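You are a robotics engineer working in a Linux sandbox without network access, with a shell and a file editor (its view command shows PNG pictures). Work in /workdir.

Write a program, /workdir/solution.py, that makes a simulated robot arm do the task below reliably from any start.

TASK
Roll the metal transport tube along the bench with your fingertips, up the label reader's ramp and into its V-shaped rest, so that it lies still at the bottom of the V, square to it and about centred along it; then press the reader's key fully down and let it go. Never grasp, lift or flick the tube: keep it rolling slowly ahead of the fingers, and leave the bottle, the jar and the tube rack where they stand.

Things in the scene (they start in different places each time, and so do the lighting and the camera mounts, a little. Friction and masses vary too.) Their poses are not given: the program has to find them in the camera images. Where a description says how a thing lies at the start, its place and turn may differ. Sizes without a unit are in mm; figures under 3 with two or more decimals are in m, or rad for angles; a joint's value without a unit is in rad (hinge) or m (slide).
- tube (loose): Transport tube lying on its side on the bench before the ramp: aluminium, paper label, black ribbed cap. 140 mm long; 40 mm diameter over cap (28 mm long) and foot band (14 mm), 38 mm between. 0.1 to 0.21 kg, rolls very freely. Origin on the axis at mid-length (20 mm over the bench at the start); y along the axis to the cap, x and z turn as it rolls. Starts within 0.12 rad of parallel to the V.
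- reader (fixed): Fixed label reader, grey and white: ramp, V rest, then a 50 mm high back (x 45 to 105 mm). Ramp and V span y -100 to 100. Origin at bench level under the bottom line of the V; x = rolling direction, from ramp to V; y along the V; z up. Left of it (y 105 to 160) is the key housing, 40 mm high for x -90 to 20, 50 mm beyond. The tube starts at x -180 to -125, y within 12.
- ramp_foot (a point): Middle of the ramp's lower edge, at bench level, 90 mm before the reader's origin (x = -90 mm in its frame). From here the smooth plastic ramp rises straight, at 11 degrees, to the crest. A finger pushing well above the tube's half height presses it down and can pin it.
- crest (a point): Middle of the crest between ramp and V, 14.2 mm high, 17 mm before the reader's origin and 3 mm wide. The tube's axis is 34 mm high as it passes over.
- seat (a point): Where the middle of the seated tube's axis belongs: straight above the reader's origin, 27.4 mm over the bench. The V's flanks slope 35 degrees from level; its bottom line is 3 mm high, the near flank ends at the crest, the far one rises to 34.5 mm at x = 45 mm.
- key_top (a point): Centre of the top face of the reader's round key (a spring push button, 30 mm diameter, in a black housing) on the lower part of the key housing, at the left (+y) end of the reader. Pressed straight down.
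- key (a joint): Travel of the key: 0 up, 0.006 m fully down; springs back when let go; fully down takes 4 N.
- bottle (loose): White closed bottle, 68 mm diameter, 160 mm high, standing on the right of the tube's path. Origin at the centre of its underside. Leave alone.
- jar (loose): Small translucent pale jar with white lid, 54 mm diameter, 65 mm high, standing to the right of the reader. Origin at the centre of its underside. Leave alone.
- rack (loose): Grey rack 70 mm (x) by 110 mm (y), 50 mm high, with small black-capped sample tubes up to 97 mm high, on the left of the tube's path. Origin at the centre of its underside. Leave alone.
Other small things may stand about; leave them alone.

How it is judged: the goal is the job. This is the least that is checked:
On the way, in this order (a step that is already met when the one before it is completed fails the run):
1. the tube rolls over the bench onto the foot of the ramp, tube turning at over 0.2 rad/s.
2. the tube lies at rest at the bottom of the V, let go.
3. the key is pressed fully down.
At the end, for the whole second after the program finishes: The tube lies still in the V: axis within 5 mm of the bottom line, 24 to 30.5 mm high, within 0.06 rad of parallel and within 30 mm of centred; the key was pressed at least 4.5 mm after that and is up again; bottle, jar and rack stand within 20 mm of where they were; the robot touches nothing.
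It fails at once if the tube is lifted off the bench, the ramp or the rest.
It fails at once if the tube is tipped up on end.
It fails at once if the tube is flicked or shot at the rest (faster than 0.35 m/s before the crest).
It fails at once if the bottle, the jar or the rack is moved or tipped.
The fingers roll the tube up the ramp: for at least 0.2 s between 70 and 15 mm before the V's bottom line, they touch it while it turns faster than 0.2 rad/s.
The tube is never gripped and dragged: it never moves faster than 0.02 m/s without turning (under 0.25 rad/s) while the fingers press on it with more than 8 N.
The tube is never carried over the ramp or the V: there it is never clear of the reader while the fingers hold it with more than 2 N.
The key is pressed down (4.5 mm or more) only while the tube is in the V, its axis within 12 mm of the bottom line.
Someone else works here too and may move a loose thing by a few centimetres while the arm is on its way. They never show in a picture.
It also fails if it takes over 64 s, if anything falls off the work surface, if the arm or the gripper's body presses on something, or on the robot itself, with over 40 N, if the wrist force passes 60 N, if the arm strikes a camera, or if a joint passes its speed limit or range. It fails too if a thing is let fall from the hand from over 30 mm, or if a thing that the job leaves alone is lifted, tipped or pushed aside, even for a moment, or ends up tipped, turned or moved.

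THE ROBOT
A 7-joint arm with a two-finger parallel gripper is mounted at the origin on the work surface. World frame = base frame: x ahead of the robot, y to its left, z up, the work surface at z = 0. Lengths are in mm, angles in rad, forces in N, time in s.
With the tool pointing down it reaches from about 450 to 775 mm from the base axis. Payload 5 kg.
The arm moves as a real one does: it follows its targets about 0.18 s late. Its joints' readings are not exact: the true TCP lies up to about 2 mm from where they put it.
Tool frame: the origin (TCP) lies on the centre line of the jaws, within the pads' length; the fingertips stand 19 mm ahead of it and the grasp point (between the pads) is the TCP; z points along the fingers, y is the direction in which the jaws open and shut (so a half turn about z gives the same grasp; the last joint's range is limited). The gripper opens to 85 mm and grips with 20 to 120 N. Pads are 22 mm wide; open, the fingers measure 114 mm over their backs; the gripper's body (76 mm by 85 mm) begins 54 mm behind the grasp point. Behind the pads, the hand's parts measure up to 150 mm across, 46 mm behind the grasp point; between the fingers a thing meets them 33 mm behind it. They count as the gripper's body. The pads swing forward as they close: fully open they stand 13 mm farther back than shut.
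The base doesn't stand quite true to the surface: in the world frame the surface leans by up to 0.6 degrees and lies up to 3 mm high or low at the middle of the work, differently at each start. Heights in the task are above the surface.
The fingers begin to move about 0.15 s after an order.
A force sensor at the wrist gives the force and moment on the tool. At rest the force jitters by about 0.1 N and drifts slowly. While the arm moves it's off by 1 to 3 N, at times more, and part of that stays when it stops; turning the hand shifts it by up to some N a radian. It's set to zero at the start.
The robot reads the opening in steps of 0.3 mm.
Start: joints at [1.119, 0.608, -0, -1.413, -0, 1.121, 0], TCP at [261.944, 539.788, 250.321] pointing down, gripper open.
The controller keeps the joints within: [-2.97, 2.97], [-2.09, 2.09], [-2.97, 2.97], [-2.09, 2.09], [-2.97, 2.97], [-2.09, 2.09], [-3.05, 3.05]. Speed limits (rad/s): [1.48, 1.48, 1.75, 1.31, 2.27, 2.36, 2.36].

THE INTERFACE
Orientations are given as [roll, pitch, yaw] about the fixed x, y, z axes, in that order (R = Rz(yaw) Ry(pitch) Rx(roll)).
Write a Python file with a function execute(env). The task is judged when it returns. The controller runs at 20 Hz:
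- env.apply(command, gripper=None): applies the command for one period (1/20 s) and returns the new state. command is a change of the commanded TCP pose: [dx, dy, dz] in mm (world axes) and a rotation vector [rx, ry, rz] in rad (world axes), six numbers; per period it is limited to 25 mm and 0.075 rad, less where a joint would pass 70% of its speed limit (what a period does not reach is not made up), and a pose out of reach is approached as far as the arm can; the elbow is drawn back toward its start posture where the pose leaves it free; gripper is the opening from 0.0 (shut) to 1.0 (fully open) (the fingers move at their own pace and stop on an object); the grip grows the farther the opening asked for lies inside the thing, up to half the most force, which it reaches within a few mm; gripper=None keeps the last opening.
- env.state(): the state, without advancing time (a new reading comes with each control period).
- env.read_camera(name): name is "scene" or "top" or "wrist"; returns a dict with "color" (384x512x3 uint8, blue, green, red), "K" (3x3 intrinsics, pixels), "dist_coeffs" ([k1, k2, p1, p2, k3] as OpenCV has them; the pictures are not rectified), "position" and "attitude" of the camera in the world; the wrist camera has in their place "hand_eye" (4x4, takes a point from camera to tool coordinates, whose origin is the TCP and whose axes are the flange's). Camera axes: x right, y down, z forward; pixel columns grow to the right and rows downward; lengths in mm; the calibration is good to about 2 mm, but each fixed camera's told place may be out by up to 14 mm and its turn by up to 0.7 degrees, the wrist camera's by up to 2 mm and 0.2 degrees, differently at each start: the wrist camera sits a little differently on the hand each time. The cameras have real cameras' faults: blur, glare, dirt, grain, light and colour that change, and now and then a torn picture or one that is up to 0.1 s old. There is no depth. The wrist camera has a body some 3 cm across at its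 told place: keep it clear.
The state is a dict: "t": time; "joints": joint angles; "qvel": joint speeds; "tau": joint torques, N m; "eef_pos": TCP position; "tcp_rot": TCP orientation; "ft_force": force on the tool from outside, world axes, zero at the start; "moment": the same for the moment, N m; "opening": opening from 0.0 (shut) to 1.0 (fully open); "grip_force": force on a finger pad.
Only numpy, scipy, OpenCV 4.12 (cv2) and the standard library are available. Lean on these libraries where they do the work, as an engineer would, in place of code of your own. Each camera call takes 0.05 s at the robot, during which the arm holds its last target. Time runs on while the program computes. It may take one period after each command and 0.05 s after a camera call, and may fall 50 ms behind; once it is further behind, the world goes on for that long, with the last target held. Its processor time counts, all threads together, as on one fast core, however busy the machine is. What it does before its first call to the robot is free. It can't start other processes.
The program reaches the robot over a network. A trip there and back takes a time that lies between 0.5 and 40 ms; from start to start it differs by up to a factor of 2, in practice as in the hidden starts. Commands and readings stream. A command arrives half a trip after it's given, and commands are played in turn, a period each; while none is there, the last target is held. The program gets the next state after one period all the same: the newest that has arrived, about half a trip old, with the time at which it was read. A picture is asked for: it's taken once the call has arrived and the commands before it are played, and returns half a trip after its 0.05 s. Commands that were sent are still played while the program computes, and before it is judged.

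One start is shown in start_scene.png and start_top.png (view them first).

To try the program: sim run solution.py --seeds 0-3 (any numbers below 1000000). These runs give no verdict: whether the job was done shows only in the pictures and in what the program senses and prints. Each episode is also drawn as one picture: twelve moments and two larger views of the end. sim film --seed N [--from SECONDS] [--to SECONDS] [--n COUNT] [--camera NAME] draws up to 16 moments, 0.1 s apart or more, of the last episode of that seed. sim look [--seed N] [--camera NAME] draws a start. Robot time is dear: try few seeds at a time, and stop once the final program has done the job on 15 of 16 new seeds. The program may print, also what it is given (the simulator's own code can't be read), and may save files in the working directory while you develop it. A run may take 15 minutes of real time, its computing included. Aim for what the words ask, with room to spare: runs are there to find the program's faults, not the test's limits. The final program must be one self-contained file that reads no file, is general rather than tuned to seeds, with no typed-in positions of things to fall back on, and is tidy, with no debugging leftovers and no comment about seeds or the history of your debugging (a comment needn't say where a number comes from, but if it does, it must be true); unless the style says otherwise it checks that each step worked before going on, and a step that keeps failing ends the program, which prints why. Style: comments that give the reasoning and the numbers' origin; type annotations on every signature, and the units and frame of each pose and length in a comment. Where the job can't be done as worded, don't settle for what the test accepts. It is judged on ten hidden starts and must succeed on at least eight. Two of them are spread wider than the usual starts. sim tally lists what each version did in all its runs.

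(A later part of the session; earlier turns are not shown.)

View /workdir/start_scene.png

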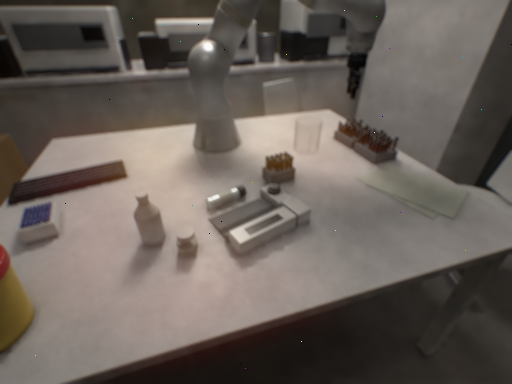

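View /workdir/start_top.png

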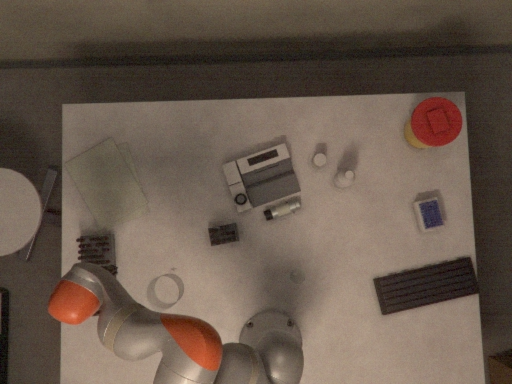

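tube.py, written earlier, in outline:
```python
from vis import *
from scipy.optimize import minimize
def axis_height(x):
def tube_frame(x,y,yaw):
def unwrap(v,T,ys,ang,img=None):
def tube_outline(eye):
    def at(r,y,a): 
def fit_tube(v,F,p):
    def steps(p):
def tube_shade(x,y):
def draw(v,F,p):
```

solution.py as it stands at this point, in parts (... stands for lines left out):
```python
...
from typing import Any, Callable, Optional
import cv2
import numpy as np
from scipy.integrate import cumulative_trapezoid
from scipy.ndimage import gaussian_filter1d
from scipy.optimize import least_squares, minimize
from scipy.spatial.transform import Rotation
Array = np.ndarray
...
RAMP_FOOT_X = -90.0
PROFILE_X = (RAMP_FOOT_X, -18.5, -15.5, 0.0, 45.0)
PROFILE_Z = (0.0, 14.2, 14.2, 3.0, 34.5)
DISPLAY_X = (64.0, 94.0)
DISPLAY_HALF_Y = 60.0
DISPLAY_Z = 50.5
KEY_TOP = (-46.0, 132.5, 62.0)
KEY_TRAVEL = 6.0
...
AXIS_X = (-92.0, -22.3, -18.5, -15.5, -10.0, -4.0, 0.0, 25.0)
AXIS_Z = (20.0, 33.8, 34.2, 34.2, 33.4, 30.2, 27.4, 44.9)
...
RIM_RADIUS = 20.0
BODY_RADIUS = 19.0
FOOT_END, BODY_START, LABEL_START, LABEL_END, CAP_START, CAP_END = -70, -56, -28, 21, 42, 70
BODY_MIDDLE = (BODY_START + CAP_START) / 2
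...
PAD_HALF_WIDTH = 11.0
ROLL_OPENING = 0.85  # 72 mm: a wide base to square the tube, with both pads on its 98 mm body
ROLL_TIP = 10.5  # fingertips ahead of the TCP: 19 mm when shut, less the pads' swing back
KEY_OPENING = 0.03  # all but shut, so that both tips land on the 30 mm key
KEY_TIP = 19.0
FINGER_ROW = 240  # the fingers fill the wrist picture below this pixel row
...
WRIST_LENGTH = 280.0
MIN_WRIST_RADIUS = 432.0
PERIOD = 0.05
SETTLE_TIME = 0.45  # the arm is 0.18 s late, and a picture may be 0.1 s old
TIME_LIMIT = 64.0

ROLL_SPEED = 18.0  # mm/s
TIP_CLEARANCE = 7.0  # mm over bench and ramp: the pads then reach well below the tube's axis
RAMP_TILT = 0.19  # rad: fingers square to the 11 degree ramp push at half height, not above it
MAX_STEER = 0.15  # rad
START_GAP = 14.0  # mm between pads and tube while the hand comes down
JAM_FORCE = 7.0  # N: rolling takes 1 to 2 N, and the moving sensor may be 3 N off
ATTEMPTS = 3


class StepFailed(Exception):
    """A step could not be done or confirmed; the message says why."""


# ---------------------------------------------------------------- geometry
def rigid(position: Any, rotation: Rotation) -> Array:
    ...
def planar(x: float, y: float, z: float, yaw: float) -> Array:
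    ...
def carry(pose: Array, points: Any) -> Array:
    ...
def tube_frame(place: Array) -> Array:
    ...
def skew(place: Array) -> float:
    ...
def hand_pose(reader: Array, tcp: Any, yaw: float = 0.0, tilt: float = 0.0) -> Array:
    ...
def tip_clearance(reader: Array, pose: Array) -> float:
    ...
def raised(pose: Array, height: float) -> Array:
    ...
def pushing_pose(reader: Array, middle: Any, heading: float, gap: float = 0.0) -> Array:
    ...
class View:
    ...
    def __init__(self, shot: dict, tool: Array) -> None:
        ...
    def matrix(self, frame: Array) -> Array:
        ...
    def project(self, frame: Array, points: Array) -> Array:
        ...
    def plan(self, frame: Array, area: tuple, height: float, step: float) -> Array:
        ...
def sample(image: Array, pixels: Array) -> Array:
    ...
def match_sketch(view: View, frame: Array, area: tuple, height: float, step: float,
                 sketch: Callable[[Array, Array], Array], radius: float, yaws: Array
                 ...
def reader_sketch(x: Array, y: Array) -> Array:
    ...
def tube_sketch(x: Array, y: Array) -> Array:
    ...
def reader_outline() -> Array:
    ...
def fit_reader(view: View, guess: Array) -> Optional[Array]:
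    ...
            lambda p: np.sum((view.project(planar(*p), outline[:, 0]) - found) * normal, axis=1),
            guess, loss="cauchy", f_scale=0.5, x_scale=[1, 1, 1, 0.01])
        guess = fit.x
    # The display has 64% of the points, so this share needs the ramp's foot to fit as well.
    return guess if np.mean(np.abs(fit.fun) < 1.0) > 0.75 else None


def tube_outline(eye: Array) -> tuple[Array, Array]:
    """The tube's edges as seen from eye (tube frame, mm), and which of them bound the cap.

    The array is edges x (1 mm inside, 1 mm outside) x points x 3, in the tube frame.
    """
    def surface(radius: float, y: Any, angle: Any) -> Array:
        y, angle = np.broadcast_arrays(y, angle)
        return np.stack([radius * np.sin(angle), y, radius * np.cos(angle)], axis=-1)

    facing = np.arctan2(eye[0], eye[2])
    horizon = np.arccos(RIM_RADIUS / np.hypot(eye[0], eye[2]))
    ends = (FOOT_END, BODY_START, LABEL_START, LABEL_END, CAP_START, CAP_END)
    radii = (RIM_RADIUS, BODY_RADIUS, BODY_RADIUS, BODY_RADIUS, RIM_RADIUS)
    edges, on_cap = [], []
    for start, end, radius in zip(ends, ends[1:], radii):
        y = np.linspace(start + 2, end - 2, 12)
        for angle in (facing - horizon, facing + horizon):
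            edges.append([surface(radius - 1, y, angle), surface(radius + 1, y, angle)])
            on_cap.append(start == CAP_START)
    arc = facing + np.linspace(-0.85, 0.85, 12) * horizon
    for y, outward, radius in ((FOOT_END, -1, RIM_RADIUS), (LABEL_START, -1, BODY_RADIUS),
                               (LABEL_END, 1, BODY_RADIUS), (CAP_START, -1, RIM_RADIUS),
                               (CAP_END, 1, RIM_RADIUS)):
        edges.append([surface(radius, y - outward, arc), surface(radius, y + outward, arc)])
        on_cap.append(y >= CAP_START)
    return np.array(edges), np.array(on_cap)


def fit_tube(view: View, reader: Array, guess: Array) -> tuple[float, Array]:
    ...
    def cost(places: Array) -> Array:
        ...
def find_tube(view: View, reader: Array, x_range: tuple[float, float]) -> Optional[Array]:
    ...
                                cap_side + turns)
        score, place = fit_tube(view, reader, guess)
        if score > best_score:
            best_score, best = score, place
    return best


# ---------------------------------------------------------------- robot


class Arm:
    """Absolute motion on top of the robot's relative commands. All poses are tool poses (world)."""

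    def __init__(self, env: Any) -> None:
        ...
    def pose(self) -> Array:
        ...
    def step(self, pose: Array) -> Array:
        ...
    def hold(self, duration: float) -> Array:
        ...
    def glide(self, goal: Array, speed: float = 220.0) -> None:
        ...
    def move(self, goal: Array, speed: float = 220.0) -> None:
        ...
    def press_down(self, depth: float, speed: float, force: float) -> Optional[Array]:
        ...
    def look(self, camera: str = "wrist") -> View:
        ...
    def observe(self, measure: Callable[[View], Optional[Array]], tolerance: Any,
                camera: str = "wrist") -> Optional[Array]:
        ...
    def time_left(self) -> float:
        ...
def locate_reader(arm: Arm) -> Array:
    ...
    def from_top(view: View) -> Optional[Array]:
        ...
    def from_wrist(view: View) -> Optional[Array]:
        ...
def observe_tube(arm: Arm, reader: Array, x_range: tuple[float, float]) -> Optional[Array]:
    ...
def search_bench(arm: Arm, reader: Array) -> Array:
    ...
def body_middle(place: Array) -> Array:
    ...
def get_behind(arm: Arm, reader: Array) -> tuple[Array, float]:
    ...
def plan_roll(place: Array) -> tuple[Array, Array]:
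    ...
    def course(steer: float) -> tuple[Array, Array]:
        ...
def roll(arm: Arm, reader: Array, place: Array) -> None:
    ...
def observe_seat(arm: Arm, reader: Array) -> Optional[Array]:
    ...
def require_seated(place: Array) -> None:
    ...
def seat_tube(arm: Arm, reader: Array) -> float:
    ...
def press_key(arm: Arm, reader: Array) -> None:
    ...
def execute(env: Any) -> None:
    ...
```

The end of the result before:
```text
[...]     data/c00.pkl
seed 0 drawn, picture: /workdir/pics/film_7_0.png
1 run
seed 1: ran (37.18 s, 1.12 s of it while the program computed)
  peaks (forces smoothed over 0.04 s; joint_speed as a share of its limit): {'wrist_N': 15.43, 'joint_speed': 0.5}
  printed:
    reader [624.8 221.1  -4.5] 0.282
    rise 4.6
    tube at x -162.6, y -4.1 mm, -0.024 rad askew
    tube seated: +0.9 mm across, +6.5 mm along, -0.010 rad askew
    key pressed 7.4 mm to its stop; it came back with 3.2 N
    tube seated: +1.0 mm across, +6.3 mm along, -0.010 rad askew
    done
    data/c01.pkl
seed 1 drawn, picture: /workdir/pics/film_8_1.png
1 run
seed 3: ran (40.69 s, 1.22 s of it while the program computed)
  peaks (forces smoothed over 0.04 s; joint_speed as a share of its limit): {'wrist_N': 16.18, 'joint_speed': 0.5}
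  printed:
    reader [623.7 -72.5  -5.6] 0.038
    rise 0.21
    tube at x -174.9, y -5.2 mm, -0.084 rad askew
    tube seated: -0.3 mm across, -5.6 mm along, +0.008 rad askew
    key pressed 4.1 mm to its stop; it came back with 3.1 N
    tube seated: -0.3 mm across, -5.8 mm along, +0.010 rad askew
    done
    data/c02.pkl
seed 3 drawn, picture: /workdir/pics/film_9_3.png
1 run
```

```bash
cd /workdir; cat > an.py <<'E'
from solution import *
from tube import sheet
import pickle,sys
np.set_printoptions(precision=3,suppress=True,linewidth=170)
P=lambda st:rigid(st['eef_pos'],Rotation.from_euler('xyz',st['tcp_rot']))
V=lambda s:View(s,P(s['state']))
def draw(s,v,F,p):
    T=F@tube_frame(p); o=tube_outline(carry(np.linalg.inv(T),v.pose[:3,3]))[0].mean(1); im=cv2.undistort(s['color'],s['K'],s['dist_coeffs'])
    for q in v.project(T,o).reshape(-1,2): cv2.circle(im,tuple(np.round(q).astype(int)),1,(0,0,255),-1)
    return im
ims=[]
for n in sys.argv[1:]:
    L=pickle.load(open(f'data/c{n}.pkl','rb')); F=L['F']; Fi=np.linalg.inv(F); prev=None; print('==',n, 'min q4',min(s['joints'][3] for s in L['states']))
    R=[s for s in L['states'] if 'roll' in s['tag']]; m0=R[8]['moment'];f0=np.mean([s['ft_force'] for s in R[6:14]],0); k=0
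    for s in L['shots']:
        t=s['tag']
        if 'locate_reader' in t: continue
        v=V(s); H=Fi@P(s['state'])
        if 'roll' in t:
            hy=np.arctan2(H[1,0],H[0,0]); c=H[:3,3]+31*H[:3,0]
            if c[0]<L['place'][0]: continue
            cand=[fit_tube(v,F,np.array([c[0]+dx,c[1]+7+dy,hy])) for dx in (0,5) for dy in (-8,0,8)]
            sc,p=max(cand,key=lambda a:a[0])
            Y,A=np.meshgrid(np.arange(-25,18,.4),np.arange(-.7,1.5,.02))
            u=sample(v.grey,v.project(F@tube_frame(p),np.stack([19*np.sin(A),Y,19*np.cos(A)],-1))); u=cv2.GaussianBlur(u,(0,0),.8)-cv2.GaussianBlur(u,(0,0),4); msg=''
            if prev is not None:
                _,m,_,(i,j)=cv2.minMaxLoc(cv2.matchTemplate(u,prev[0][15:55,6:-6],cv2.TM_CCOEFF_NORMED))
                msg='moved %.1f rolled %.1f ncc %.2f'%(p[0]-prev[1],(j-15)*.4,m)
            prev=u,p[0]
            near=[r for r in R if -.5<r['t']-s['state']['t']<0]
            print('roll',H[:3,3].round(1),'hy %.3f tilt %.2f'%(hy,H[2,0]),p,round(sc,2),msg,(Fi[:3,:3]@(np.mean([r['ft_force'] for r in near],0)-f0)).round(2),(Fi[:3,:3]@(np.mean([r['moment'] for r in near],0)-m0)))
            k+=1
            if k%3==0: ims.append(draw(s,v,F,p))
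        else:
            p=find_tube(v,F,(-12,12) if 'observe_seat' in t else (-235,-95))
            print(t[5],H[:3,3].round(1),p,None if p is None else round(fit_tube(v,F,p)[0],2))
            k2=len(ims)
            if p is not None and 'get_behind'==t[5] and s is [q for q in L['shots'] if q['tag'][5]=='get_behind'][0]: ims.append(draw(s,v,F,p))
sheet(ims)
E
python3 an.py 00 01 02
```

View /workdir/m.png

```text
== 00 min q4 -1.8590306407761374
search_bench [-199.8  -10.   160.1] [-135.405    7.343    0.054] 0.48
search_bench [-200.  -10.  160.] [-135.216    7.424    0.055] 0.49
get_behind [-178.9   -2.    77.7] [-135.46     7.306    0.064] 0.48
get_behind [-178.9   -2.    77.5] [-135.614    8.394    0.066] 0.49
get_behind [-178.9   -2.    21.1] [-136.107    8.181    0.075] 0.5
get_behind [-178.9   -2.    21.2] [-135.541    8.344    0.052] 0.5
roll [-156.8   -1.1   21.2] hy 0.065 tilt -0.00 [-128.948    8.89     0.048] 0.54  [-0.18 -0.16  0.45] [-0.002  0.013  0.007]
roll [-144.1   -0.2   21.2] hy 0.065 tilt 0.01 [-116.646    9.792    0.051] 0.52 moved 12.3 rolled 0.4 ncc 0.54 [-0.73  0.13  0.06] [-0.     0.021  0.007]
roll [-131.6    0.6   22. ] hy 0.065 tilt 0.08 [-103.99    10.539    0.059] 0.56 moved 12.7 rolled 13.6 ncc 0.58 [-0.49 -0.1   0.56] [-0.003  0.075  0.007]
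roll [-119.2    4.    22.7] hy -0.040 tilt 0.16 [-89.699  11.655  -0.004] 0.56 moved 14.3 rolled 11.6 ncc 0.54 [-0.81 -0.33  0.4 ] [0.003 0.194 0.014]
roll [-106.3    6.    23. ] hy -0.149 tilt 0.19 [-72.568  10.9     0.008] 0.58 moved 17.1 rolled 18.0 ncc 0.41 [-0.81 -0.37  0.61] [0.035 0.305 0.021]
roll [-93.7   4.1  23. ] hy -0.150 tilt 0.19 [-59.795  10.795  -0.006] 0.57 moved 12.8 rolled 12.4 ncc 0.44 [-0.88 -0.24  0.45] [0.044 0.302 0.021]
roll [-81.    1.5  24.2] hy -0.126 tilt 0.19 [-48.93   11.058   0.013] 0.62 moved 10.9 rolled 13.2 ncc 0.54 [-0.91  0.16  0.58] [0.049 0.3   0.024]
roll [-68.7  -2.6  25.8] hy -0.022 tilt 0.19 [-40.393  11.486   0.008] 0.58 moved 8.5 rolled 8.4 ncc 0.34 [-0.96  0.14  0.51] [0.034 0.298 0.026]
roll [-56.2  -3.3  28.1] hy -0.000 tilt 0.19 [-28.227  11.649   0.005] 0.57 moved 12.2 rolled -1.2 ncc 0.27 [-1.27 -0.13  0.82] [-0.003  0.307 -0.004]
roll [-43.6  -3.3  30.7] hy 0.000 tilt 0.19 [-15.952  12.187   0.01 ] 0.59 moved 12.3 rolled 14.0 ncc 0.33 [-0.84 -0.15  0.35] [-0.002  0.276  0.001]
observe_seat [-64.9 -10.  129.9] [  0.028 -15.396   3.144] 0.5
observe_seat [-65. -10. 130.] [  0.327 -15.382   3.143] 0.49
observe_seat [-65.   -9.8 130. ] [  0.389 -15.673   3.144] 0.5
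observe_seat [-65. -10. 130.] [  0.351 -15.505   3.142] 0.52
== 01 min q4 -1.963975106305531
search_bench [-199.9  -10.   160.1] [-162.708   -4.149   -0.021] 0.61
search_bench [-200.  -10.  160.] [-162.661   -4.136   -0.021] 0.62
get_behind [-206.8  -10.2   77.7] [-162.623   -4.133   -0.023] 0.65
get_behind [-206.8  -10.2   77.5] [-162.647   -4.086   -0.025] 0.62
get_behind [-206.8  -10.2   22.1] [-227.078  -35.623    2.803] 0.45
get_behind [-206.8  -10.2   22.1] [-226.958  -35.821    2.8  ] 0.45
roll [-184.6  -10.6   22.1] hy -0.024 tilt 0.00 [-157.06    -2.988   -0.028] 0.6  [ 0.02 -0.02 -0.42] [-0.002  0.016  0.004]
roll [-172.1  -10.9   22.1] hy -0.024 tilt 0.00 [-144.175   -3.149   -0.032] 0.62 moved 12.9 rolled 12.8 ncc 0.61 [-0.13 -0.2  -0.57] [-0.002  0.017  0.002]
roll [-159.5  -11.2   22.1] hy -0.024 tilt 0.00 [-131.956   -3.014   -0.019] 0.6 moved 12.2 rolled 13.2 ncc 0.51 [-0.25 -0.11 -0.4 ] [-0.002  0.012 -0.001]
roll [-146.9  -11.5   22.1] hy -0.024 tilt 0.00 [-118.804   -3.947   -0.033] 0.58 moved 13.2 rolled 12.8 ncc 0.49 [-0.09 -0.03 -0.39] [-0.004  0.012  0.002]
roll [-134.3  -11.8   22.8] hy -0.024 tilt 0.07 [-106.222   -4.113   -0.034] 0.62 moved 12.6 rolled 13.6 ncc 0.64 [ 0.16  0.29 -0.44] [-0.003  0.051  0.004]
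roll [-121.6  -13.6   23.6] hy 0.033 tilt 0.15 [-91.138  -4.493  -0.018] 0.69 moved 15.1 rolled 15.2 ncc 0.56 [-0.16 -0.07 -0.24] [-0.     0.144 -0.001]
roll [-108.8  -15.5   24. ] hy 0.130 tilt 0.19 [-81.55   -3.604   0.124] 0.66 moved 9.6 rolled 1.6 ncc 0.73 [-0.86 -0.64 -0.33] [-0.062  0.349 -0.032]
roll [-96.3 -13.9  24. ] hy 0.134 tilt 0.19 [-69.774  -1.749   0.13 ] 0.63 moved 11.8 rolled 12.8 ncc 0.78 [-1.09 -0.24 -0.23] [-0.065  0.367 -0.028]
roll [-83.7 -12.1  24.7] hy 0.128 tilt 0.19 [-56.974   0.261   0.132] 0.57 moved 12.8 rolled 12.4 ncc 0.75 [-1.1  -0.55 -0.07] [-0.064  0.362 -0.023]
roll [-71.4  -8.3  26.4] hy 0.040 tilt 0.19 [-41.467   2.287   0.124] 0.67 moved 15.5 rolled 17.6 ncc 0.68 [-0.96 -0.29 -0.03] [-0.029  0.357  0.033]
roll [-58.6  -7.   28.6] hy 0.000 tilt 0.19 [-26.938   4.303   0.13 ] 0.66 moved 14.5 rolled 15.2 ncc 0.75 [-0.74 -0.3  -0.14] [-0.001  0.357  0.031]
roll [-46.   -7.   31.1] hy 0.000 tilt 0.19 [-13.059   5.442   0.116] 0.59 moved 13.9 rolled 13.2 ncc 0.76 [-0.21  0.02 -0.35] [-0.004  0.247  0.009]
observe_seat [-64.9 -10.  129.8] [ 0.825  6.583 -0.01 ] 0.58
observe_seat [-65. -10. 130.] [ 0.91   6.336 -0.01 ] 0.61
observe_seat [-64.9  -9.8 130. ] [ 0.934  6.207 -0.01 ] 0.62
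observe_seat [-65. -10. 130.] [ 0.968  6.309 -0.01 ] 0.62
== 02 min q4 -2.0332988408880777
search_bench [-199.9  -10.   160.1] [-174.966   -4.868   -0.08 ] 0.7
search_bench [-200.  -10.  160.] [-174.832   -4.852   -0.079] 0.7
get_behind [-219.3   -8.3   78.4] [-174.911   -5.143   -0.083] 0.71
get_behind [-219.3   -8.3   78.2] [-174.868   -5.255   -0.085] 0.7
get_behind [-219.3   -8.3   18.3] [-175.113   -5.169   -0.079] 0.62
get_behind [-219.3   -8.3   18.4] [-175.098   -5.151   -0.079] 0.62
roll [-197.2  -10.3   17.7] hy -0.084 tilt -0.00 [-167.464   -5.392   -0.08 ] 0.72  [ 0.37 -0.17  0.02] [-0.002  0.068  0.005]
roll [-184.5  -11.4   17.7] hy -0.084 tilt 0.00 [-154.66    -6.416   -0.082] 0.71 moved 12.8 rolled 12.4 ncc 0.91 [-0.05 -0.12  0.15] [0.003 0.077 0.009]
roll [-172.1  -12.5   17.7] hy -0.084 tilt 0.00 [-142.338   -7.162   -0.079] 0.72 moved 12.3 rolled 14.0 ncc 0.90 [0.04 0.07 0.26] [0.005 0.07  0.009]
roll [-159.5  -13.5   17.7] hy -0.084 tilt -0.00 [-129.69    -7.846   -0.082] 0.73 moved 12.6 rolled 12.4 ncc 0.90 [-0.07 -0.22 -0.08] [0.003 0.074 0.009]
roll [-146.7  -14.6   17.7] hy -0.084 tilt 0.00 [-117.227   -8.812   -0.08 ] 0.78 moved 12.5 rolled 13.6 ncc 0.85 [-0.    0.03  0.15] [0.001 0.069 0.007]
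roll [-134.3  -15.6   18.4] hy -0.084 tilt 0.07 [-104.785   -9.284   -0.081] 0.77 moved 12.4 rolled 12.8 ncc 0.91 [-0.11  0.12 -0.18] [0.006 0.113 0.007]
roll [-121.8  -18.9   19.1] hy -0.003 tilt 0.15 [-91.946 -10.629  -0.014] 0.62 moved 12.8 rolled 10.8 ncc 0.90 [0.18 0.17 0.15] [0.01  0.224 0.001]
roll [-108.9  -22.3   19.6] hy 0.143 tilt 0.19 [-76.895 -10.235   0.054] 0.67 moved 15.1 rolled 9.6 ncc 0.90 [-0.48  0.2   0.31] [-0.029  0.377 -0.013]
roll [-96.2 -20.5  19.6] hy 0.150 tilt 0.19 [-64.626  -9.659   0.068] 0.61 moved 12.3 rolled 12.8 ncc 0.87 [-0.57  0.03  0.42] [-0.05   0.376 -0.017]
roll [-83.7 -18.5  20.4] hy 0.144 tilt 0.19 [-52.283  -8.306   0.053] 0.66 moved 12.3 rolled 12.4 ncc 0.87 [-0.43  0.14  0.33] [-0.049  0.376 -0.015]
roll [-71.4 -14.3  22. ] hy 0.045 tilt 0.19 [-44.021  -7.817   0.05 ] 0.65 moved 8.3 rolled 9.6 ncc 0.94 [-0.27  0.04  0.07] [-0.042  0.378 -0.014]
roll [-58.7 -12.8  24.2] hy 0.000 tilt 0.19 [-29.215  -6.862   0.053] 0.74 moved 14.8 rolled 15.2 ncc 0.91 [-0.48 -0.13  0.14] [0.01  0.375 0.029]
roll [-46.  -12.8  26.7] hy 0.000 tilt 0.19 [-16.961  -6.454   0.064] 0.64 moved 12.3 rolled 12.4 ncc 0.90 [-0.41 -0.06 -0.3 ] [0.007 0.346 0.023]
observe_seat [-64.7 -10.  129.5] [-0.337 -5.483  0.007] 0.65
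observe_seat [-64.8 -10.  129.6] [-0.3   -5.632  0.01 ] 0.69
observe_seat [-64.8  -9.9 129.6] [-0.292 -5.861  0.009] 0.68
observe_seat [-64.8 -10.  129.6] [-0.311 -5.693  0.011] 0.67
```

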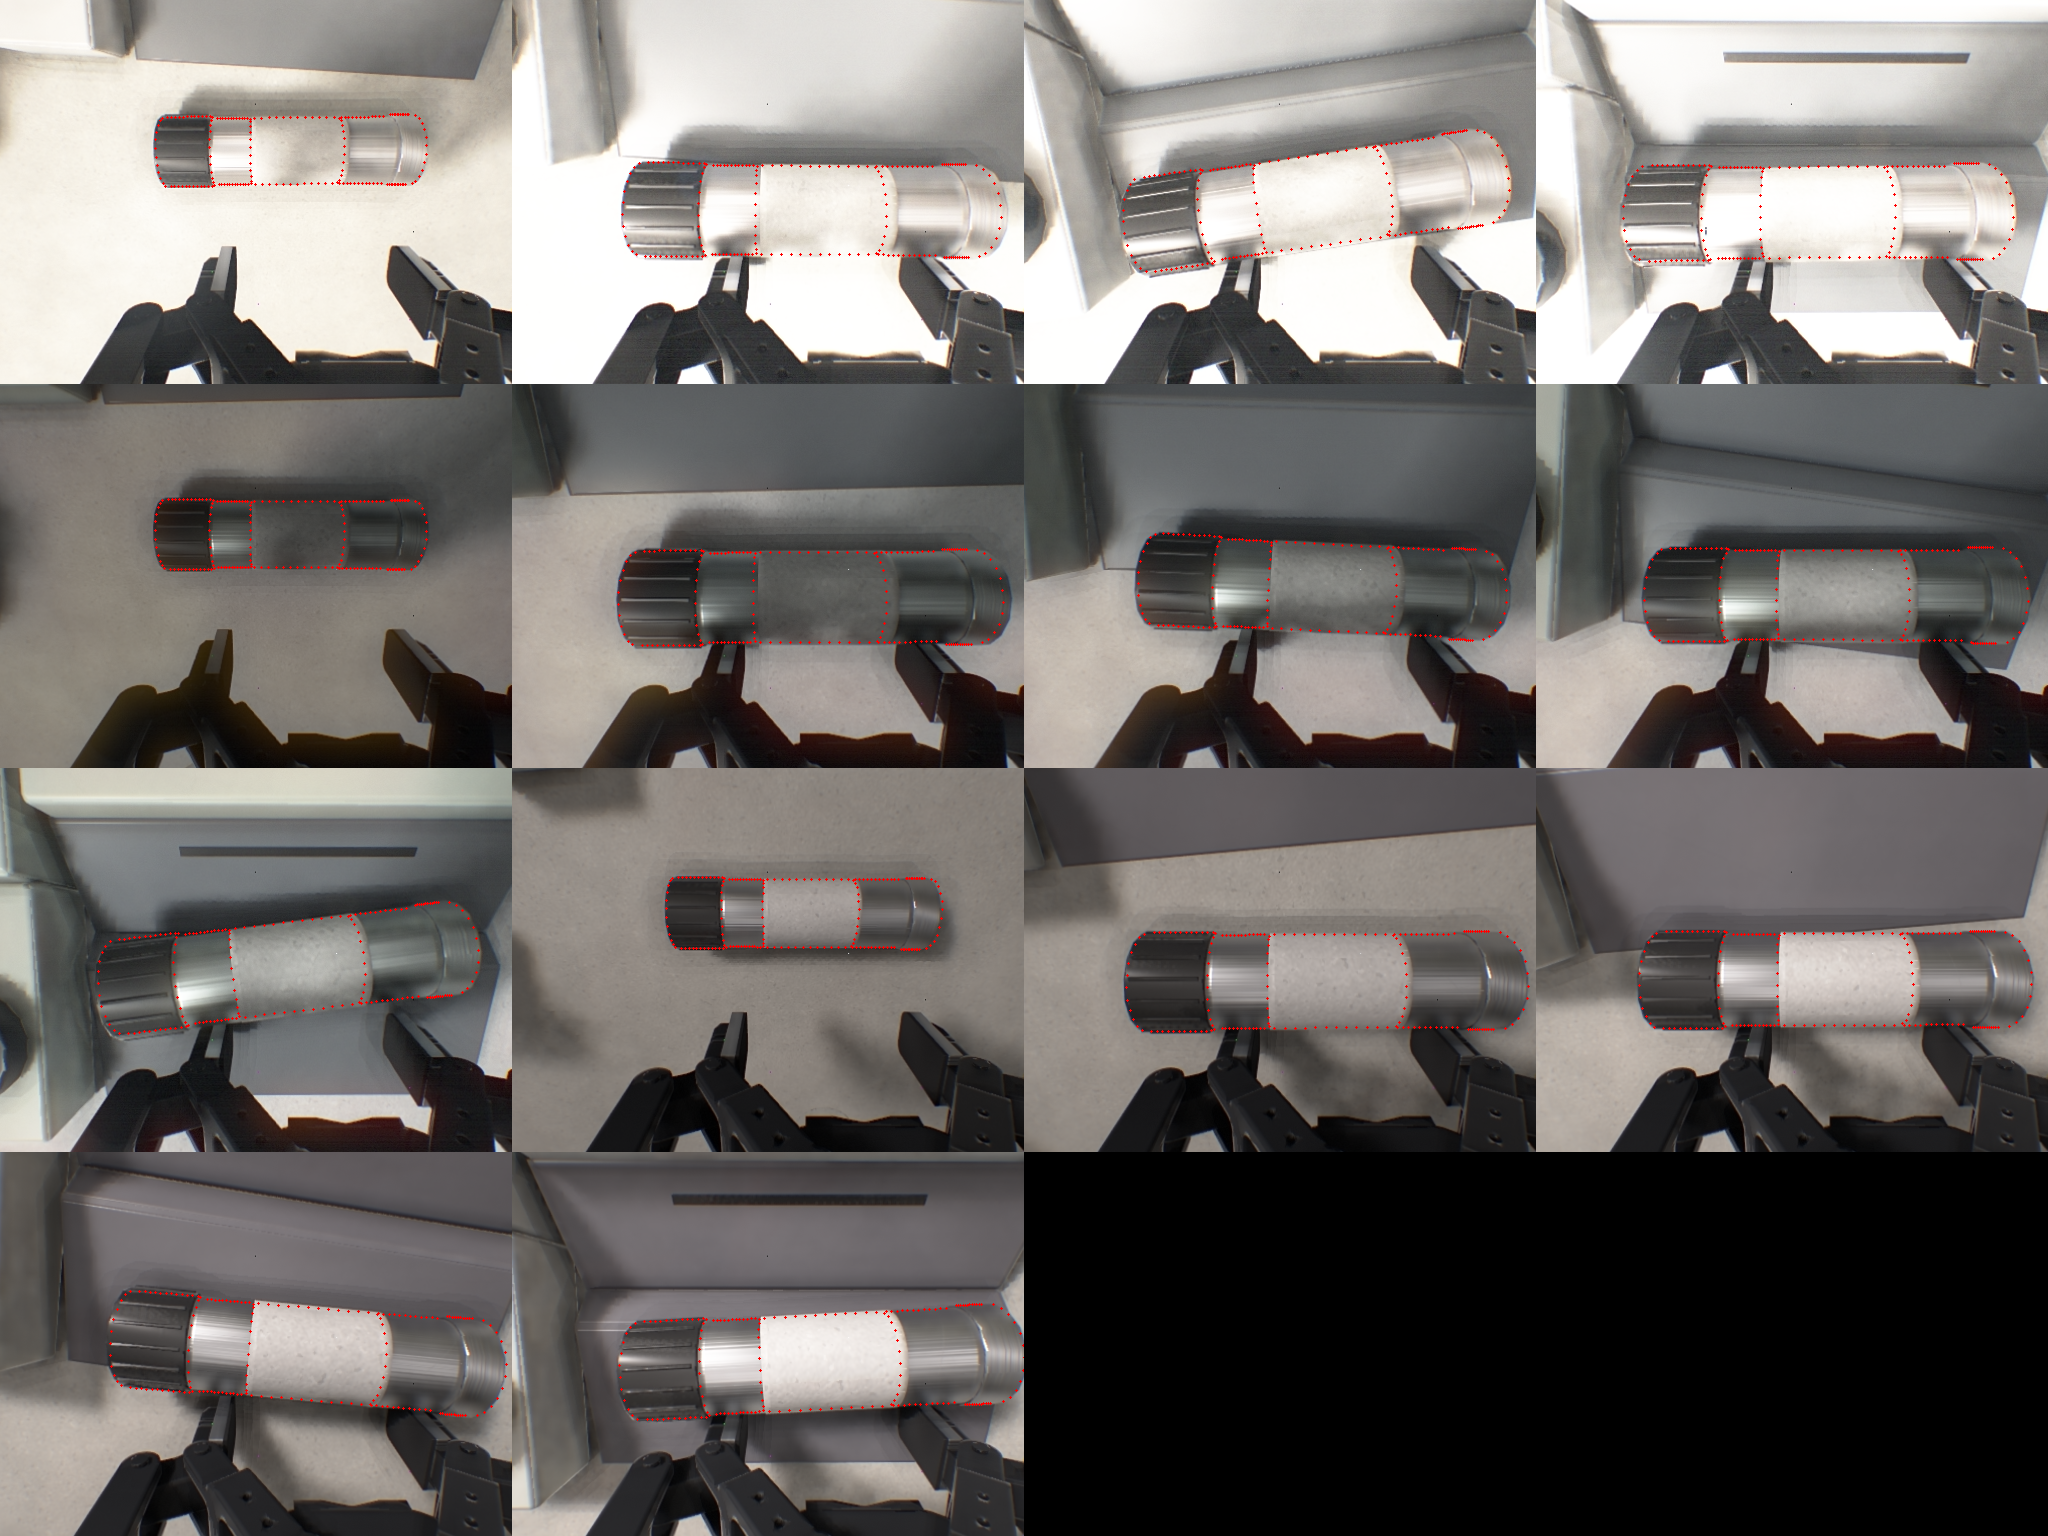

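```bash
cd /workdir; cat > t5.py <<'E'
from solution import *
from tube import sheet
import pickle,sys
np.set_printoptions(precision=3,suppress=True,linewidth=170)
P=lambda st:rigid(st['eef_pos'],Rotation.from_euler('xyz',st['tcp_rot']))
V=lambda s:View(s,P(s['state']))
ims=[]
for n in sys.argv[1:]:
    L=pickle.load(open(f'data/c{n}.pkl','rb')); F=L['F']; print('==',n)
    S=[s for s in L['shots'] if 'roll' not in s['tag'] and 'K' in s and 'hand_eye' in s]
    for s in S[:-2:2]:
        t=s['tag']; v=V(s); x=L['place'][0]
        xr=(-12,12) if 'observe_seat' in t or 'locate_reader' in t else (-235,-95) if t[5]=='search_bench' else (x-25,x+50)
        out=[]
        for side in (0,np.pi):
            sc,g=match_sketch(v,F,(*xr,-70,70),np.interp(np.mean(xr), AXIS_X, AXIS_Z) + 5,1.5,tube_sketch,86,side+np.arange(-.3,.31,.1))
            s2,p=fit_tube(v,F,g); out+=[round(sc,2),round(s2,2),g,p]
        print(t[5][:8],*out)
        if 'observe_seat' in t or 'locate_reader' in t or t[5]=='search_bench': ims.append(s['color'])
sheet(ims,3)
E
python3 t5.py 00 01 02
```

View /workdir/m.png

```text
== 00
l2 0.58 0.24 [12.  35.   0.2] [ 8.486 32.972  0.08 ] 0.42 0.17 [12.    54.5    2.842] [ 3.966 60.502  3.136]
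search_b 0.89 0.48 [-137.5    9.5    0. ] [-135.405    7.343    0.054] 0.72 0.01 [-214.     -35.5      3.442] [-223.404  -34.849    3.559]
get_behi 0.8 0.48 [-144.015   11.      -0.1  ] [-135.462    7.323    0.064] 0.58 0.37 [-139.515   17.       3.442] [-136.328   21.103    3.224]
get_behi 0.73 0.5 [-132.015   11.       0.1  ] [-136.106    8.174    0.075] 0.66 0.28 [-85.515  -7.      3.342] [-72.445  -2.784   3.141]
observe_ 0.72 0.33 [-1.5 15.5 -0.3] [ 8.573 13.29  -0.143] 0.69 0.49 [  0.    -20.5     3.242] [  0.028 -15.396   3.144]
== 01
l2 0.54 0.23 [12.  35.   0.2] [ 5.769 33.993  0.117] 0.45 0.22 [ 12.    -14.5     2.942] [  8.228 -18.      3.064]
search_b 0.86 0.61 [-166.    -2.5   -0.1] [-162.708   -4.149   -0.021] 0.66 0.41 [-167.5    -13.       3.442] [-162.953  -12.065    3.129]
get_behi 0.71 0.63 [-177.124    0.5     -0.3  ] [-162.882   -4.156   -0.016] 0.62 0.29 [-112.624  -59.5      2.942] [-112.296  -47.716    3.12 ]
get_behi 0.69 0.53 [-160.624   -1.       0.   ] [-163.583   -2.544   -0.004] 0.63 0.37 [-162.124   -1.       3.042] [-166.68    -1.084    3.049]
observe_ 0.71 0.58 [ 1.5  8.  -0.1] [ 0.825  6.583 -0.01 ] 0.64 0.28 [-4.5   15.5    2.842] [-6.786 19.83   2.994]
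== 02
l2 0.62 0.4 [ 7.5 32.   0. ] [14.111 36.119  0.   ] 0.35 0.08 [-12.      2.      3.442] [-9.023  5.306  3.38 ]
search_b 0.92 0.7 [-175.    -2.5   -0.1] [-174.966   -4.868   -0.08 ] 0.69 0.52 [-175.     -16.       2.942] [-175.667  -12.448    3.061]
get_behi 0.91 0.71 [-175.894   -2.5     -0.1  ] [-174.918   -5.158   -0.083] 0.7 0.51 [-174.394  -16.       2.942] [-175.741  -12.805    3.053]
get_behi 0.86 0.62 [-177.394   -1.      -0.1  ] [-175.117   -5.184   -0.079] 0.69 0.49 [-171.394  -19.       2.942] [-175.481  -12.697    3.055]
observe_ 0.78 0.65 [ 0. -4.  0.] [-0.337 -5.483  0.007] 0.63 0.32 [  0.    -22.      2.842] [  2.777 -19.076   2.939]
```

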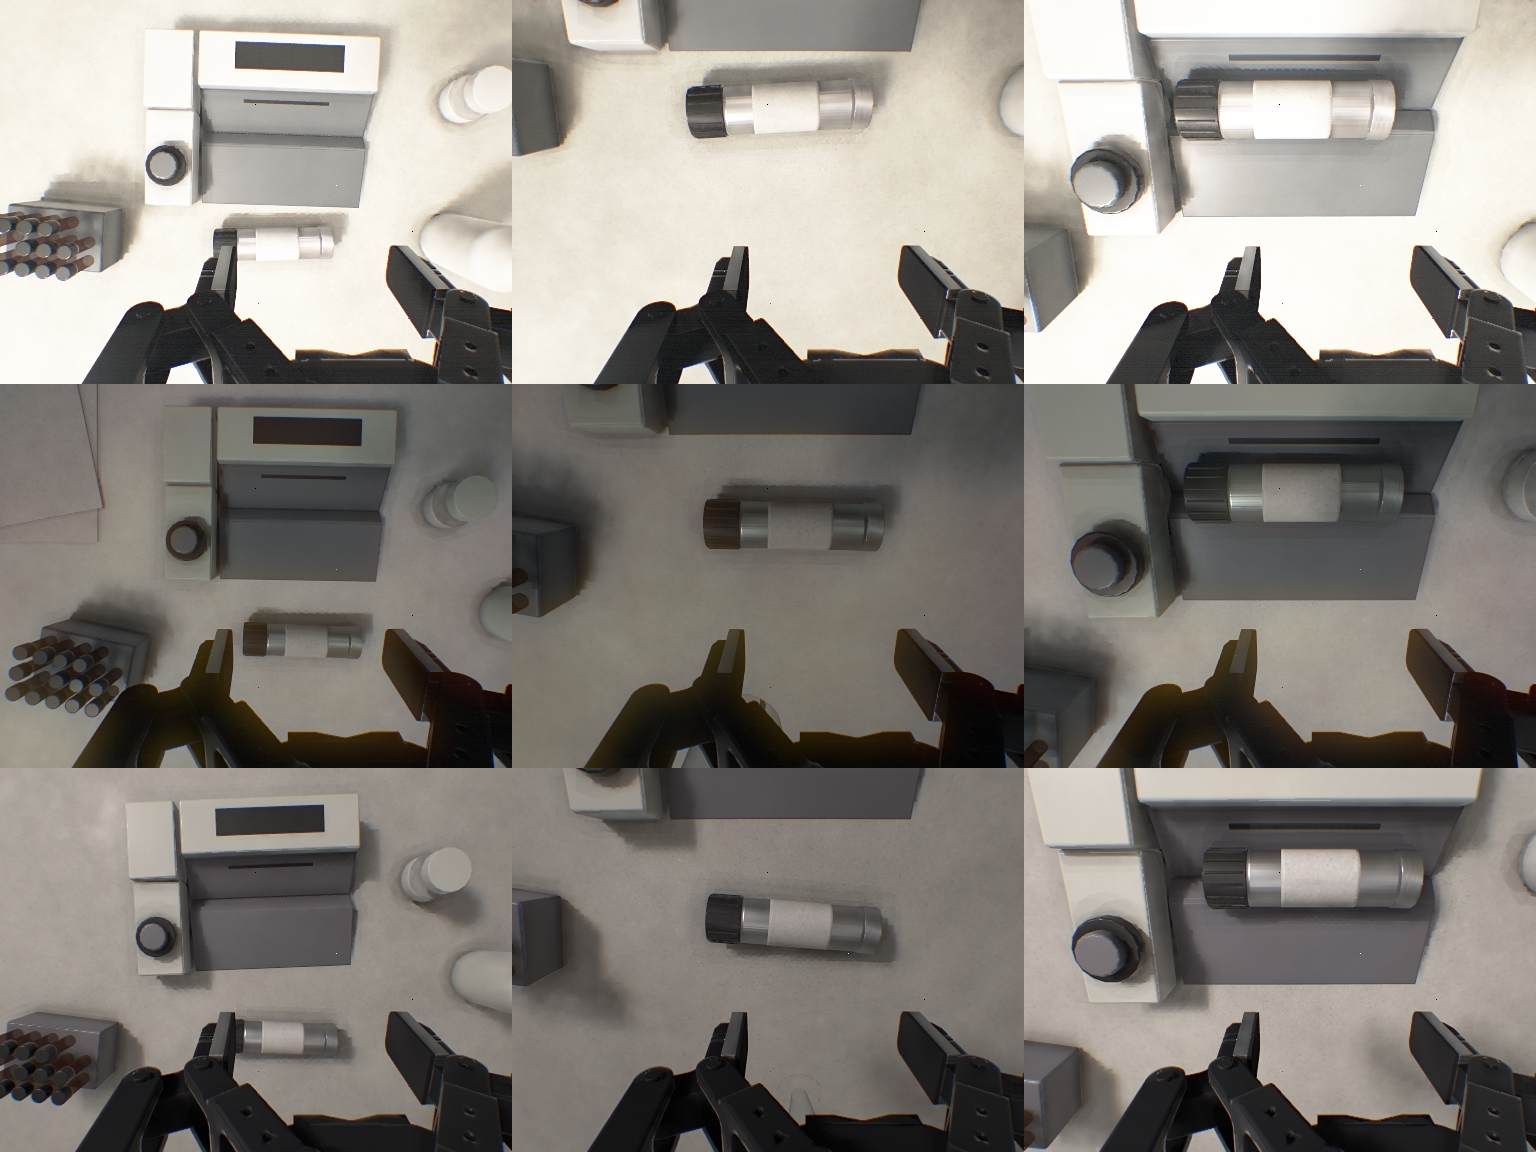

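```bash
cd /workdir; python3 - <<'E'
s=open('solution.py').read()
a=s.index('def tube_outline'); b=s.index('# ---------------------------------------------------------------- robot')
s=s[:a]+'''def tube_outline(eye: Array) -> tuple[Array, Array, Array]:
    """The tube's edges as seen from eye (tube frame, mm), which bound the cap, which run across.

    The first array is edges x (1 mm inside, 1 mm outside) x points x 3, in the tube frame.
    """
    def surface(radius: float, y: Any, angle: Any) -> Array:
        y, angle = np.broadcast_arrays(y, angle)
        return np.stack([radius * np.sin(angle), y, radius * np.cos(angle)], axis=-1)

    facing = np.arctan2(eye[0], eye[2])
    horizon = np.arccos(RIM_RADIUS / np.hypot(eye[0], eye[2]))
    ends = (FOOT_END, BODY_START, LABEL_START, LABEL_END, CAP_START, CAP_END)
    radii = (RIM_RADIUS, BODY_RADIUS, BODY_RADIUS, BODY_RADIUS, RIM_RADIUS)
    edges = []
    for start, end, radius in zip(ends, ends[1:], radii):
        y = np.linspace(start + 2, end - 2, 10)
        for angle in (facing - horizon, facing + horizon):
            pair = [surface(radius - 1, y, angle), surface(radius + 1, y, angle)]
            edges.append((pair, start == CAP_START, False))
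    arc = facing + np.linspace(-0.85, 0.85, 10) * horizon
    for y, outward, radius in ((FOOT_END, -1, RIM_RADIUS), (LABEL_START, -1, BODY_RADIUS),
                               (LABEL_END, 1, BODY_RADIUS), (CAP_START, -1, RIM_RADIUS),
                               (CAP_END, 1, RIM_RADIUS)):
        pair = [surface(radius, y - outward, arc), surface(radius, y + outward, arc)]
        edges.append((pair, y >= CAP_START, True))
    points, on_cap, across = map(np.array, zip(*edges))
    return points, on_cap, across


def fit_tube(view: View, reader: Array, guess: Array) -> tuple[float, Array]:
    """The place near guess at which the tube's outline has most contrast, and its score (0..1)."""
    eye = carry(np.linalg.inv(reader @ tube_frame(guess)), view.pose[:3, 3])
    outline, on_cap, across = tube_outline(eye)

    def cost(places: Array) -> Array:
        frames = tube_frame(np.atleast_2d(places))
        points = outline.reshape(-1, 3) @ frames[:, :3, :3].mT + frames[:, None, :3, 3]
        values = sample(view.log, view.project(reader, points)).reshape(-1, *outline.shape[:3])
        steps = np.mean(values[:, :, 1] - values[:, :, 0], axis=2)
        # Only the cap is surely the darker side; tanh keeps one strong edge from ruling.
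        votes = np.tanh(np.where(on_cap, steps, np.abs(steps)) / 0.3)
        # The empty V has long edges too, so the ones across the tube are needed as well.
        sides, rings = (votes[:, kind].mean(axis=1).clip(0) for kind in (~across, across))
        return -np.sqrt(sides * rings).squeeze()

    # The sketch pins the cap but not the yaw, so the trial places swing about the cap.
    dx, dy, turn = np.mgrid[-6:6.1:1.5, -4.5:4.6:1.5, -0.3:0.31:0.025].reshape(3, -1)
    yaw, lever = guess[2] + turn, (CAP_START + CAP_END) / 2
    trials = guess + np.column_stack([dx + lever * (np.sin(yaw) - np.sin(guess[2])),
                                      dy - lever * (np.cos(yaw) - np.cos(guess[2])), turn])
    costs = np.concatenate([cost(batch) for batch in np.array_split(trials, 8)])
    fits = [minimize(cost, start, method="Nelder-Mead", options={
                "initial_simplex": start + np.vstack([np.zeros(3), np.diag([1, 1, 0.015])]),
                "xatol": 0.02, "fatol": 1e-3})
            for start in trials[np.argsort(costs)[:3]]]
    best = min(fits, key=lambda fit: fit.fun)
    return -best.fun, best.x


def find_tube(view: View, reader: Array, x_range: tuple[float, float], yaws: Any
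              ) -> Optional[Array]:
    """The tube's place, or None if it is not seen.

    Its cap is sought within x_range (reader frame, mm), its yaw within 0.3 rad of one of yaws.
    """
    height = np.interp(np.mean(x_range), AXIS_X, AXIS_Z) + 5  # its upper half is what shows
    _, guess = match_sketch(view, reader, (*x_range, -70, 70), height, 1.5, tube_sketch, 86, yaws)
    score, place = fit_tube(view, reader, guess)
    return place if score > MIN_TUBE_SCORE else None


'''+s[b:]
s=s.replace('ATTEMPTS = 3\n','MIN_TUBE_SCORE = 0.38\nATTEMPTS = 3\n')
open('solution.py','w').write(s)
s=open('t5.py').read()
s=s.replace("side+np.arange(-.3,.31,.1)","[side]").replace("S[:-2:2]","S")
open('t5.py','w').write(s)
E
time python3 t5.py 00 01 02
```

```text
== 00
l2 0.47 0.22 [12.  36.5  0. ] [15.071 34.823 -0.013] 0.11 0.18 [ 12.    -22.      3.142] [ 14.925 -18.297   3.133]
l2 0.47 0.22 [12.  36.5  0. ] [15.083 34.176 -0.014] 0.11 0.18 [ 12.    -22.      3.142] [ 14.64  -20.856   3.141]
search_b 0.89 0.5 [-137.5    9.5    0. ] [-135.413    7.305    0.055] 0.7 0.04 [-200.5    -35.5      3.142] [-185.423  -37.908    2.967]
search_b 0.89 0.51 [-137.5    9.5    0. ] [-135.203    7.425    0.055] 0.71 0.04 [-199.     -35.5      3.142] [-184.737  -38.375    2.98 ]
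get_behi 0.8 0.48 [-138.015    9.5      0.   ] [-135.518    7.331    0.061] 0.49 0.19 [-91.515  23.      3.142] [-100.536   25.499    3.257]
get_behi 0.8 0.49 [-138.015    9.5      0.   ] [-135.497    7.476    0.063] 0.49 0.19 [-91.515  23.      3.142] [-100.552   25.363    3.257]
get_behi 0.71 0.48 [-136.515    9.5      0.   ] [-135.456    8.046    0.053] 0.56 0.31 [-135.015   14.       3.142] [-136.474    9.231    3.175]
get_behi 0.72 0.47 [-138.015    9.5      0.   ] [-135.143    8.021    0.058] 0.56 0.3 [-135.015   14.       3.142] [-134.912    9.467    3.235]
observe_ 0.7 0.45 [ 0.  36.5  0. ] [-0.278 33.872  0.007] 0.67 0.47 [ -3.    -20.5     3.142] [  0.26  -15.325   3.16 ]
observe_ 0.71 0.45 [ 0.  36.5  0. ] [ 0.062 33.959  0.003] 0.67 0.47 [ -3.    -19.      3.142] [  0.429 -15.268   3.16 ]
observe_ 0.69 0.45 [ 0.  36.5  0. ] [ 0.067 33.945  0.004] 0.74 0.47 [  3.    -20.5     3.142] [  0.492 -15.448   3.159]
observe_ 0.69 0.61 [ 6. 14.  0.] [ 0.417 12.174 -0.004] 0.74 0.48 [  3.    -20.5     3.142] [  0.405 -15.446   3.144]
== 01
l2 0.44 0.29 [10.5 33.5  0. ] [14.343 28.861 -0.004] 0.22 0.19 [ 10.5   -19.      3.142] [ 14.27  -19.34    3.118]
l2 0.44 0.25 [10.5 35.   0. ] [14.023 29.013 -0.056] 0.22 0.2 [ 10.5   -19.      3.142] [ 13.984 -19.321   3.108]
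search_b 0.83 0.62 [-161.5   -2.5    0. ] [-162.695   -4.183   -0.02 ] 0.6 0.03 [-220.     -68.5      3.142] [-207.253  -68.313    2.959]
search_b 0.84 0.62 [-161.5   -2.5    0. ] [-162.664   -4.153   -0.018] 0.6 0.03 [-220.     -68.5      3.142] [-207.382  -73.991    2.962]
get_behi 0.68 0.61 [-160.624   -2.5      0.   ] [-162.683   -4.127   -0.025] 0.61 0.13 [-112.624  -64.       3.142] [-111.476  -66.838    3.16 ]
get_behi 0.69 0.59 [-160.624   -2.5      0.   ] [-162.621   -4.092   -0.028] 0.6 0.13 [-112.624  -59.5      3.142] [-91.333 -59.315   2.852]
get_behi 0.69 0.5 [-160.624   -1.       0.   ] [-162.229   -3.914   -0.036] 0.62 0.33 [-160.624    2.       3.142] [-163.492   -1.986    3.092]
get_behi 0.69 0.49 [-160.624   -1.       0.   ] [-161.928   -4.023   -0.029] 0.62 0.33 [-160.624    2.       3.142] [-163.385   -2.305    3.092]
observe_ 0.71 0.6 [3. 8. 0.] [ 0.786  6.581 -0.011] 0.54 0.44 [  1.5   -20.5     3.142] [  0.721 -20.79    3.151]
observe_ 0.71 0.62 [3. 8. 0.] [ 0.887  6.406 -0.009] 0.54 0.44 [  1.5   -20.5     3.142] [  1.118 -21.02    3.161]
observe_ 0.71 0.64 [4.5 8.  0. ] [ 0.942  6.271 -0.01 ] 0.68 0.45 [  3.    -20.5     3.142] [  1.223 -21.053   3.161]
observe_ 0.71 0.63 [3. 8. 0.] [ 0.922  6.22  -0.01 ] 0.69 0.45 [  3.    -20.5     3.142] [  1.241 -21.048   3.16 ]
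== 02
l2 0.62 0.29 [ 7.5 32.   0. ] [13.991 33.959  0.004] 0.16 0.18 [-12.     38.      3.142] [-23.388  33.823   3.156]
l2 0.62 0.3 [ 7.5 32.   0. ] [14.075 35.168  0.007] 0.16 0.16 [-12.     39.5     3.142] [-22.818  33.879   3.171]
search_b 0.91 0.69 [-170.5   -4.     0. ] [-175.011   -4.864   -0.081] 0.57 0.44 [-176.5    -16.       3.142] [-175.665  -12.411    3.059]
search_b 0.9 0.69 [-170.5   -4.     0. ] [-174.948   -4.822   -0.082] 0.57 0.45 [-176.5    -16.       3.142] [-175.451  -12.4      3.06 ]
get_behi 0.89 0.7 [-169.894   -2.5      0.   ] [-174.942   -5.198   -0.083] 0.58 0.45 [-178.894  -16.       3.142] [-175.73   -12.831    3.057]
get_behi 0.89 0.7 [-169.894   -2.5      0.   ] [-174.885   -5.206   -0.086] 0.59 0.44 [-178.894  -16.       3.142] [-175.629  -12.797    3.053]
get_behi 0.84 0.64 [-171.394   -1.       0.   ] [-175.112   -5.194   -0.079] 0.65 0.42 [-178.894  -17.5      3.142] [-175.59   -13.136    3.058]
get_behi 0.84 0.64 [-171.394   -1.       0.   ] [-175.122   -5.201   -0.079] 0.65 0.43 [-178.894  -17.5      3.142] [-175.651  -13.199    3.064]
observe_ 0.78 0.67 [ 0. -4.  0.] [-0.282 -5.596  0.007] 0.54 0.24 [ -3.    -23.5     3.142] [  7.814 -29.898   2.882]
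observe_ 0.78 0.7 [ 0. -4.  0.] [-0.267 -5.642  0.009] 0.55 0.25 [ -3.    -23.5     3.142] [  7.772 -29.966   2.882]
observe_ 0.78 0.69 [ 0. -4.  0.] [-0.237 -5.915  0.009] 0.55 0.24 [ -3.    -23.5     3.142] [  7.518 -29.965   2.878]
observe_ 0.78 0.69 [ 0. -4.  0.] [-0.28  -5.764  0.011] 0.55 0.25 [ -3.    -23.5     3.142] [  8.11  -30.036   2.888]

real	0m30.692s
user	0m27.488s
sys	0m4.454s
```

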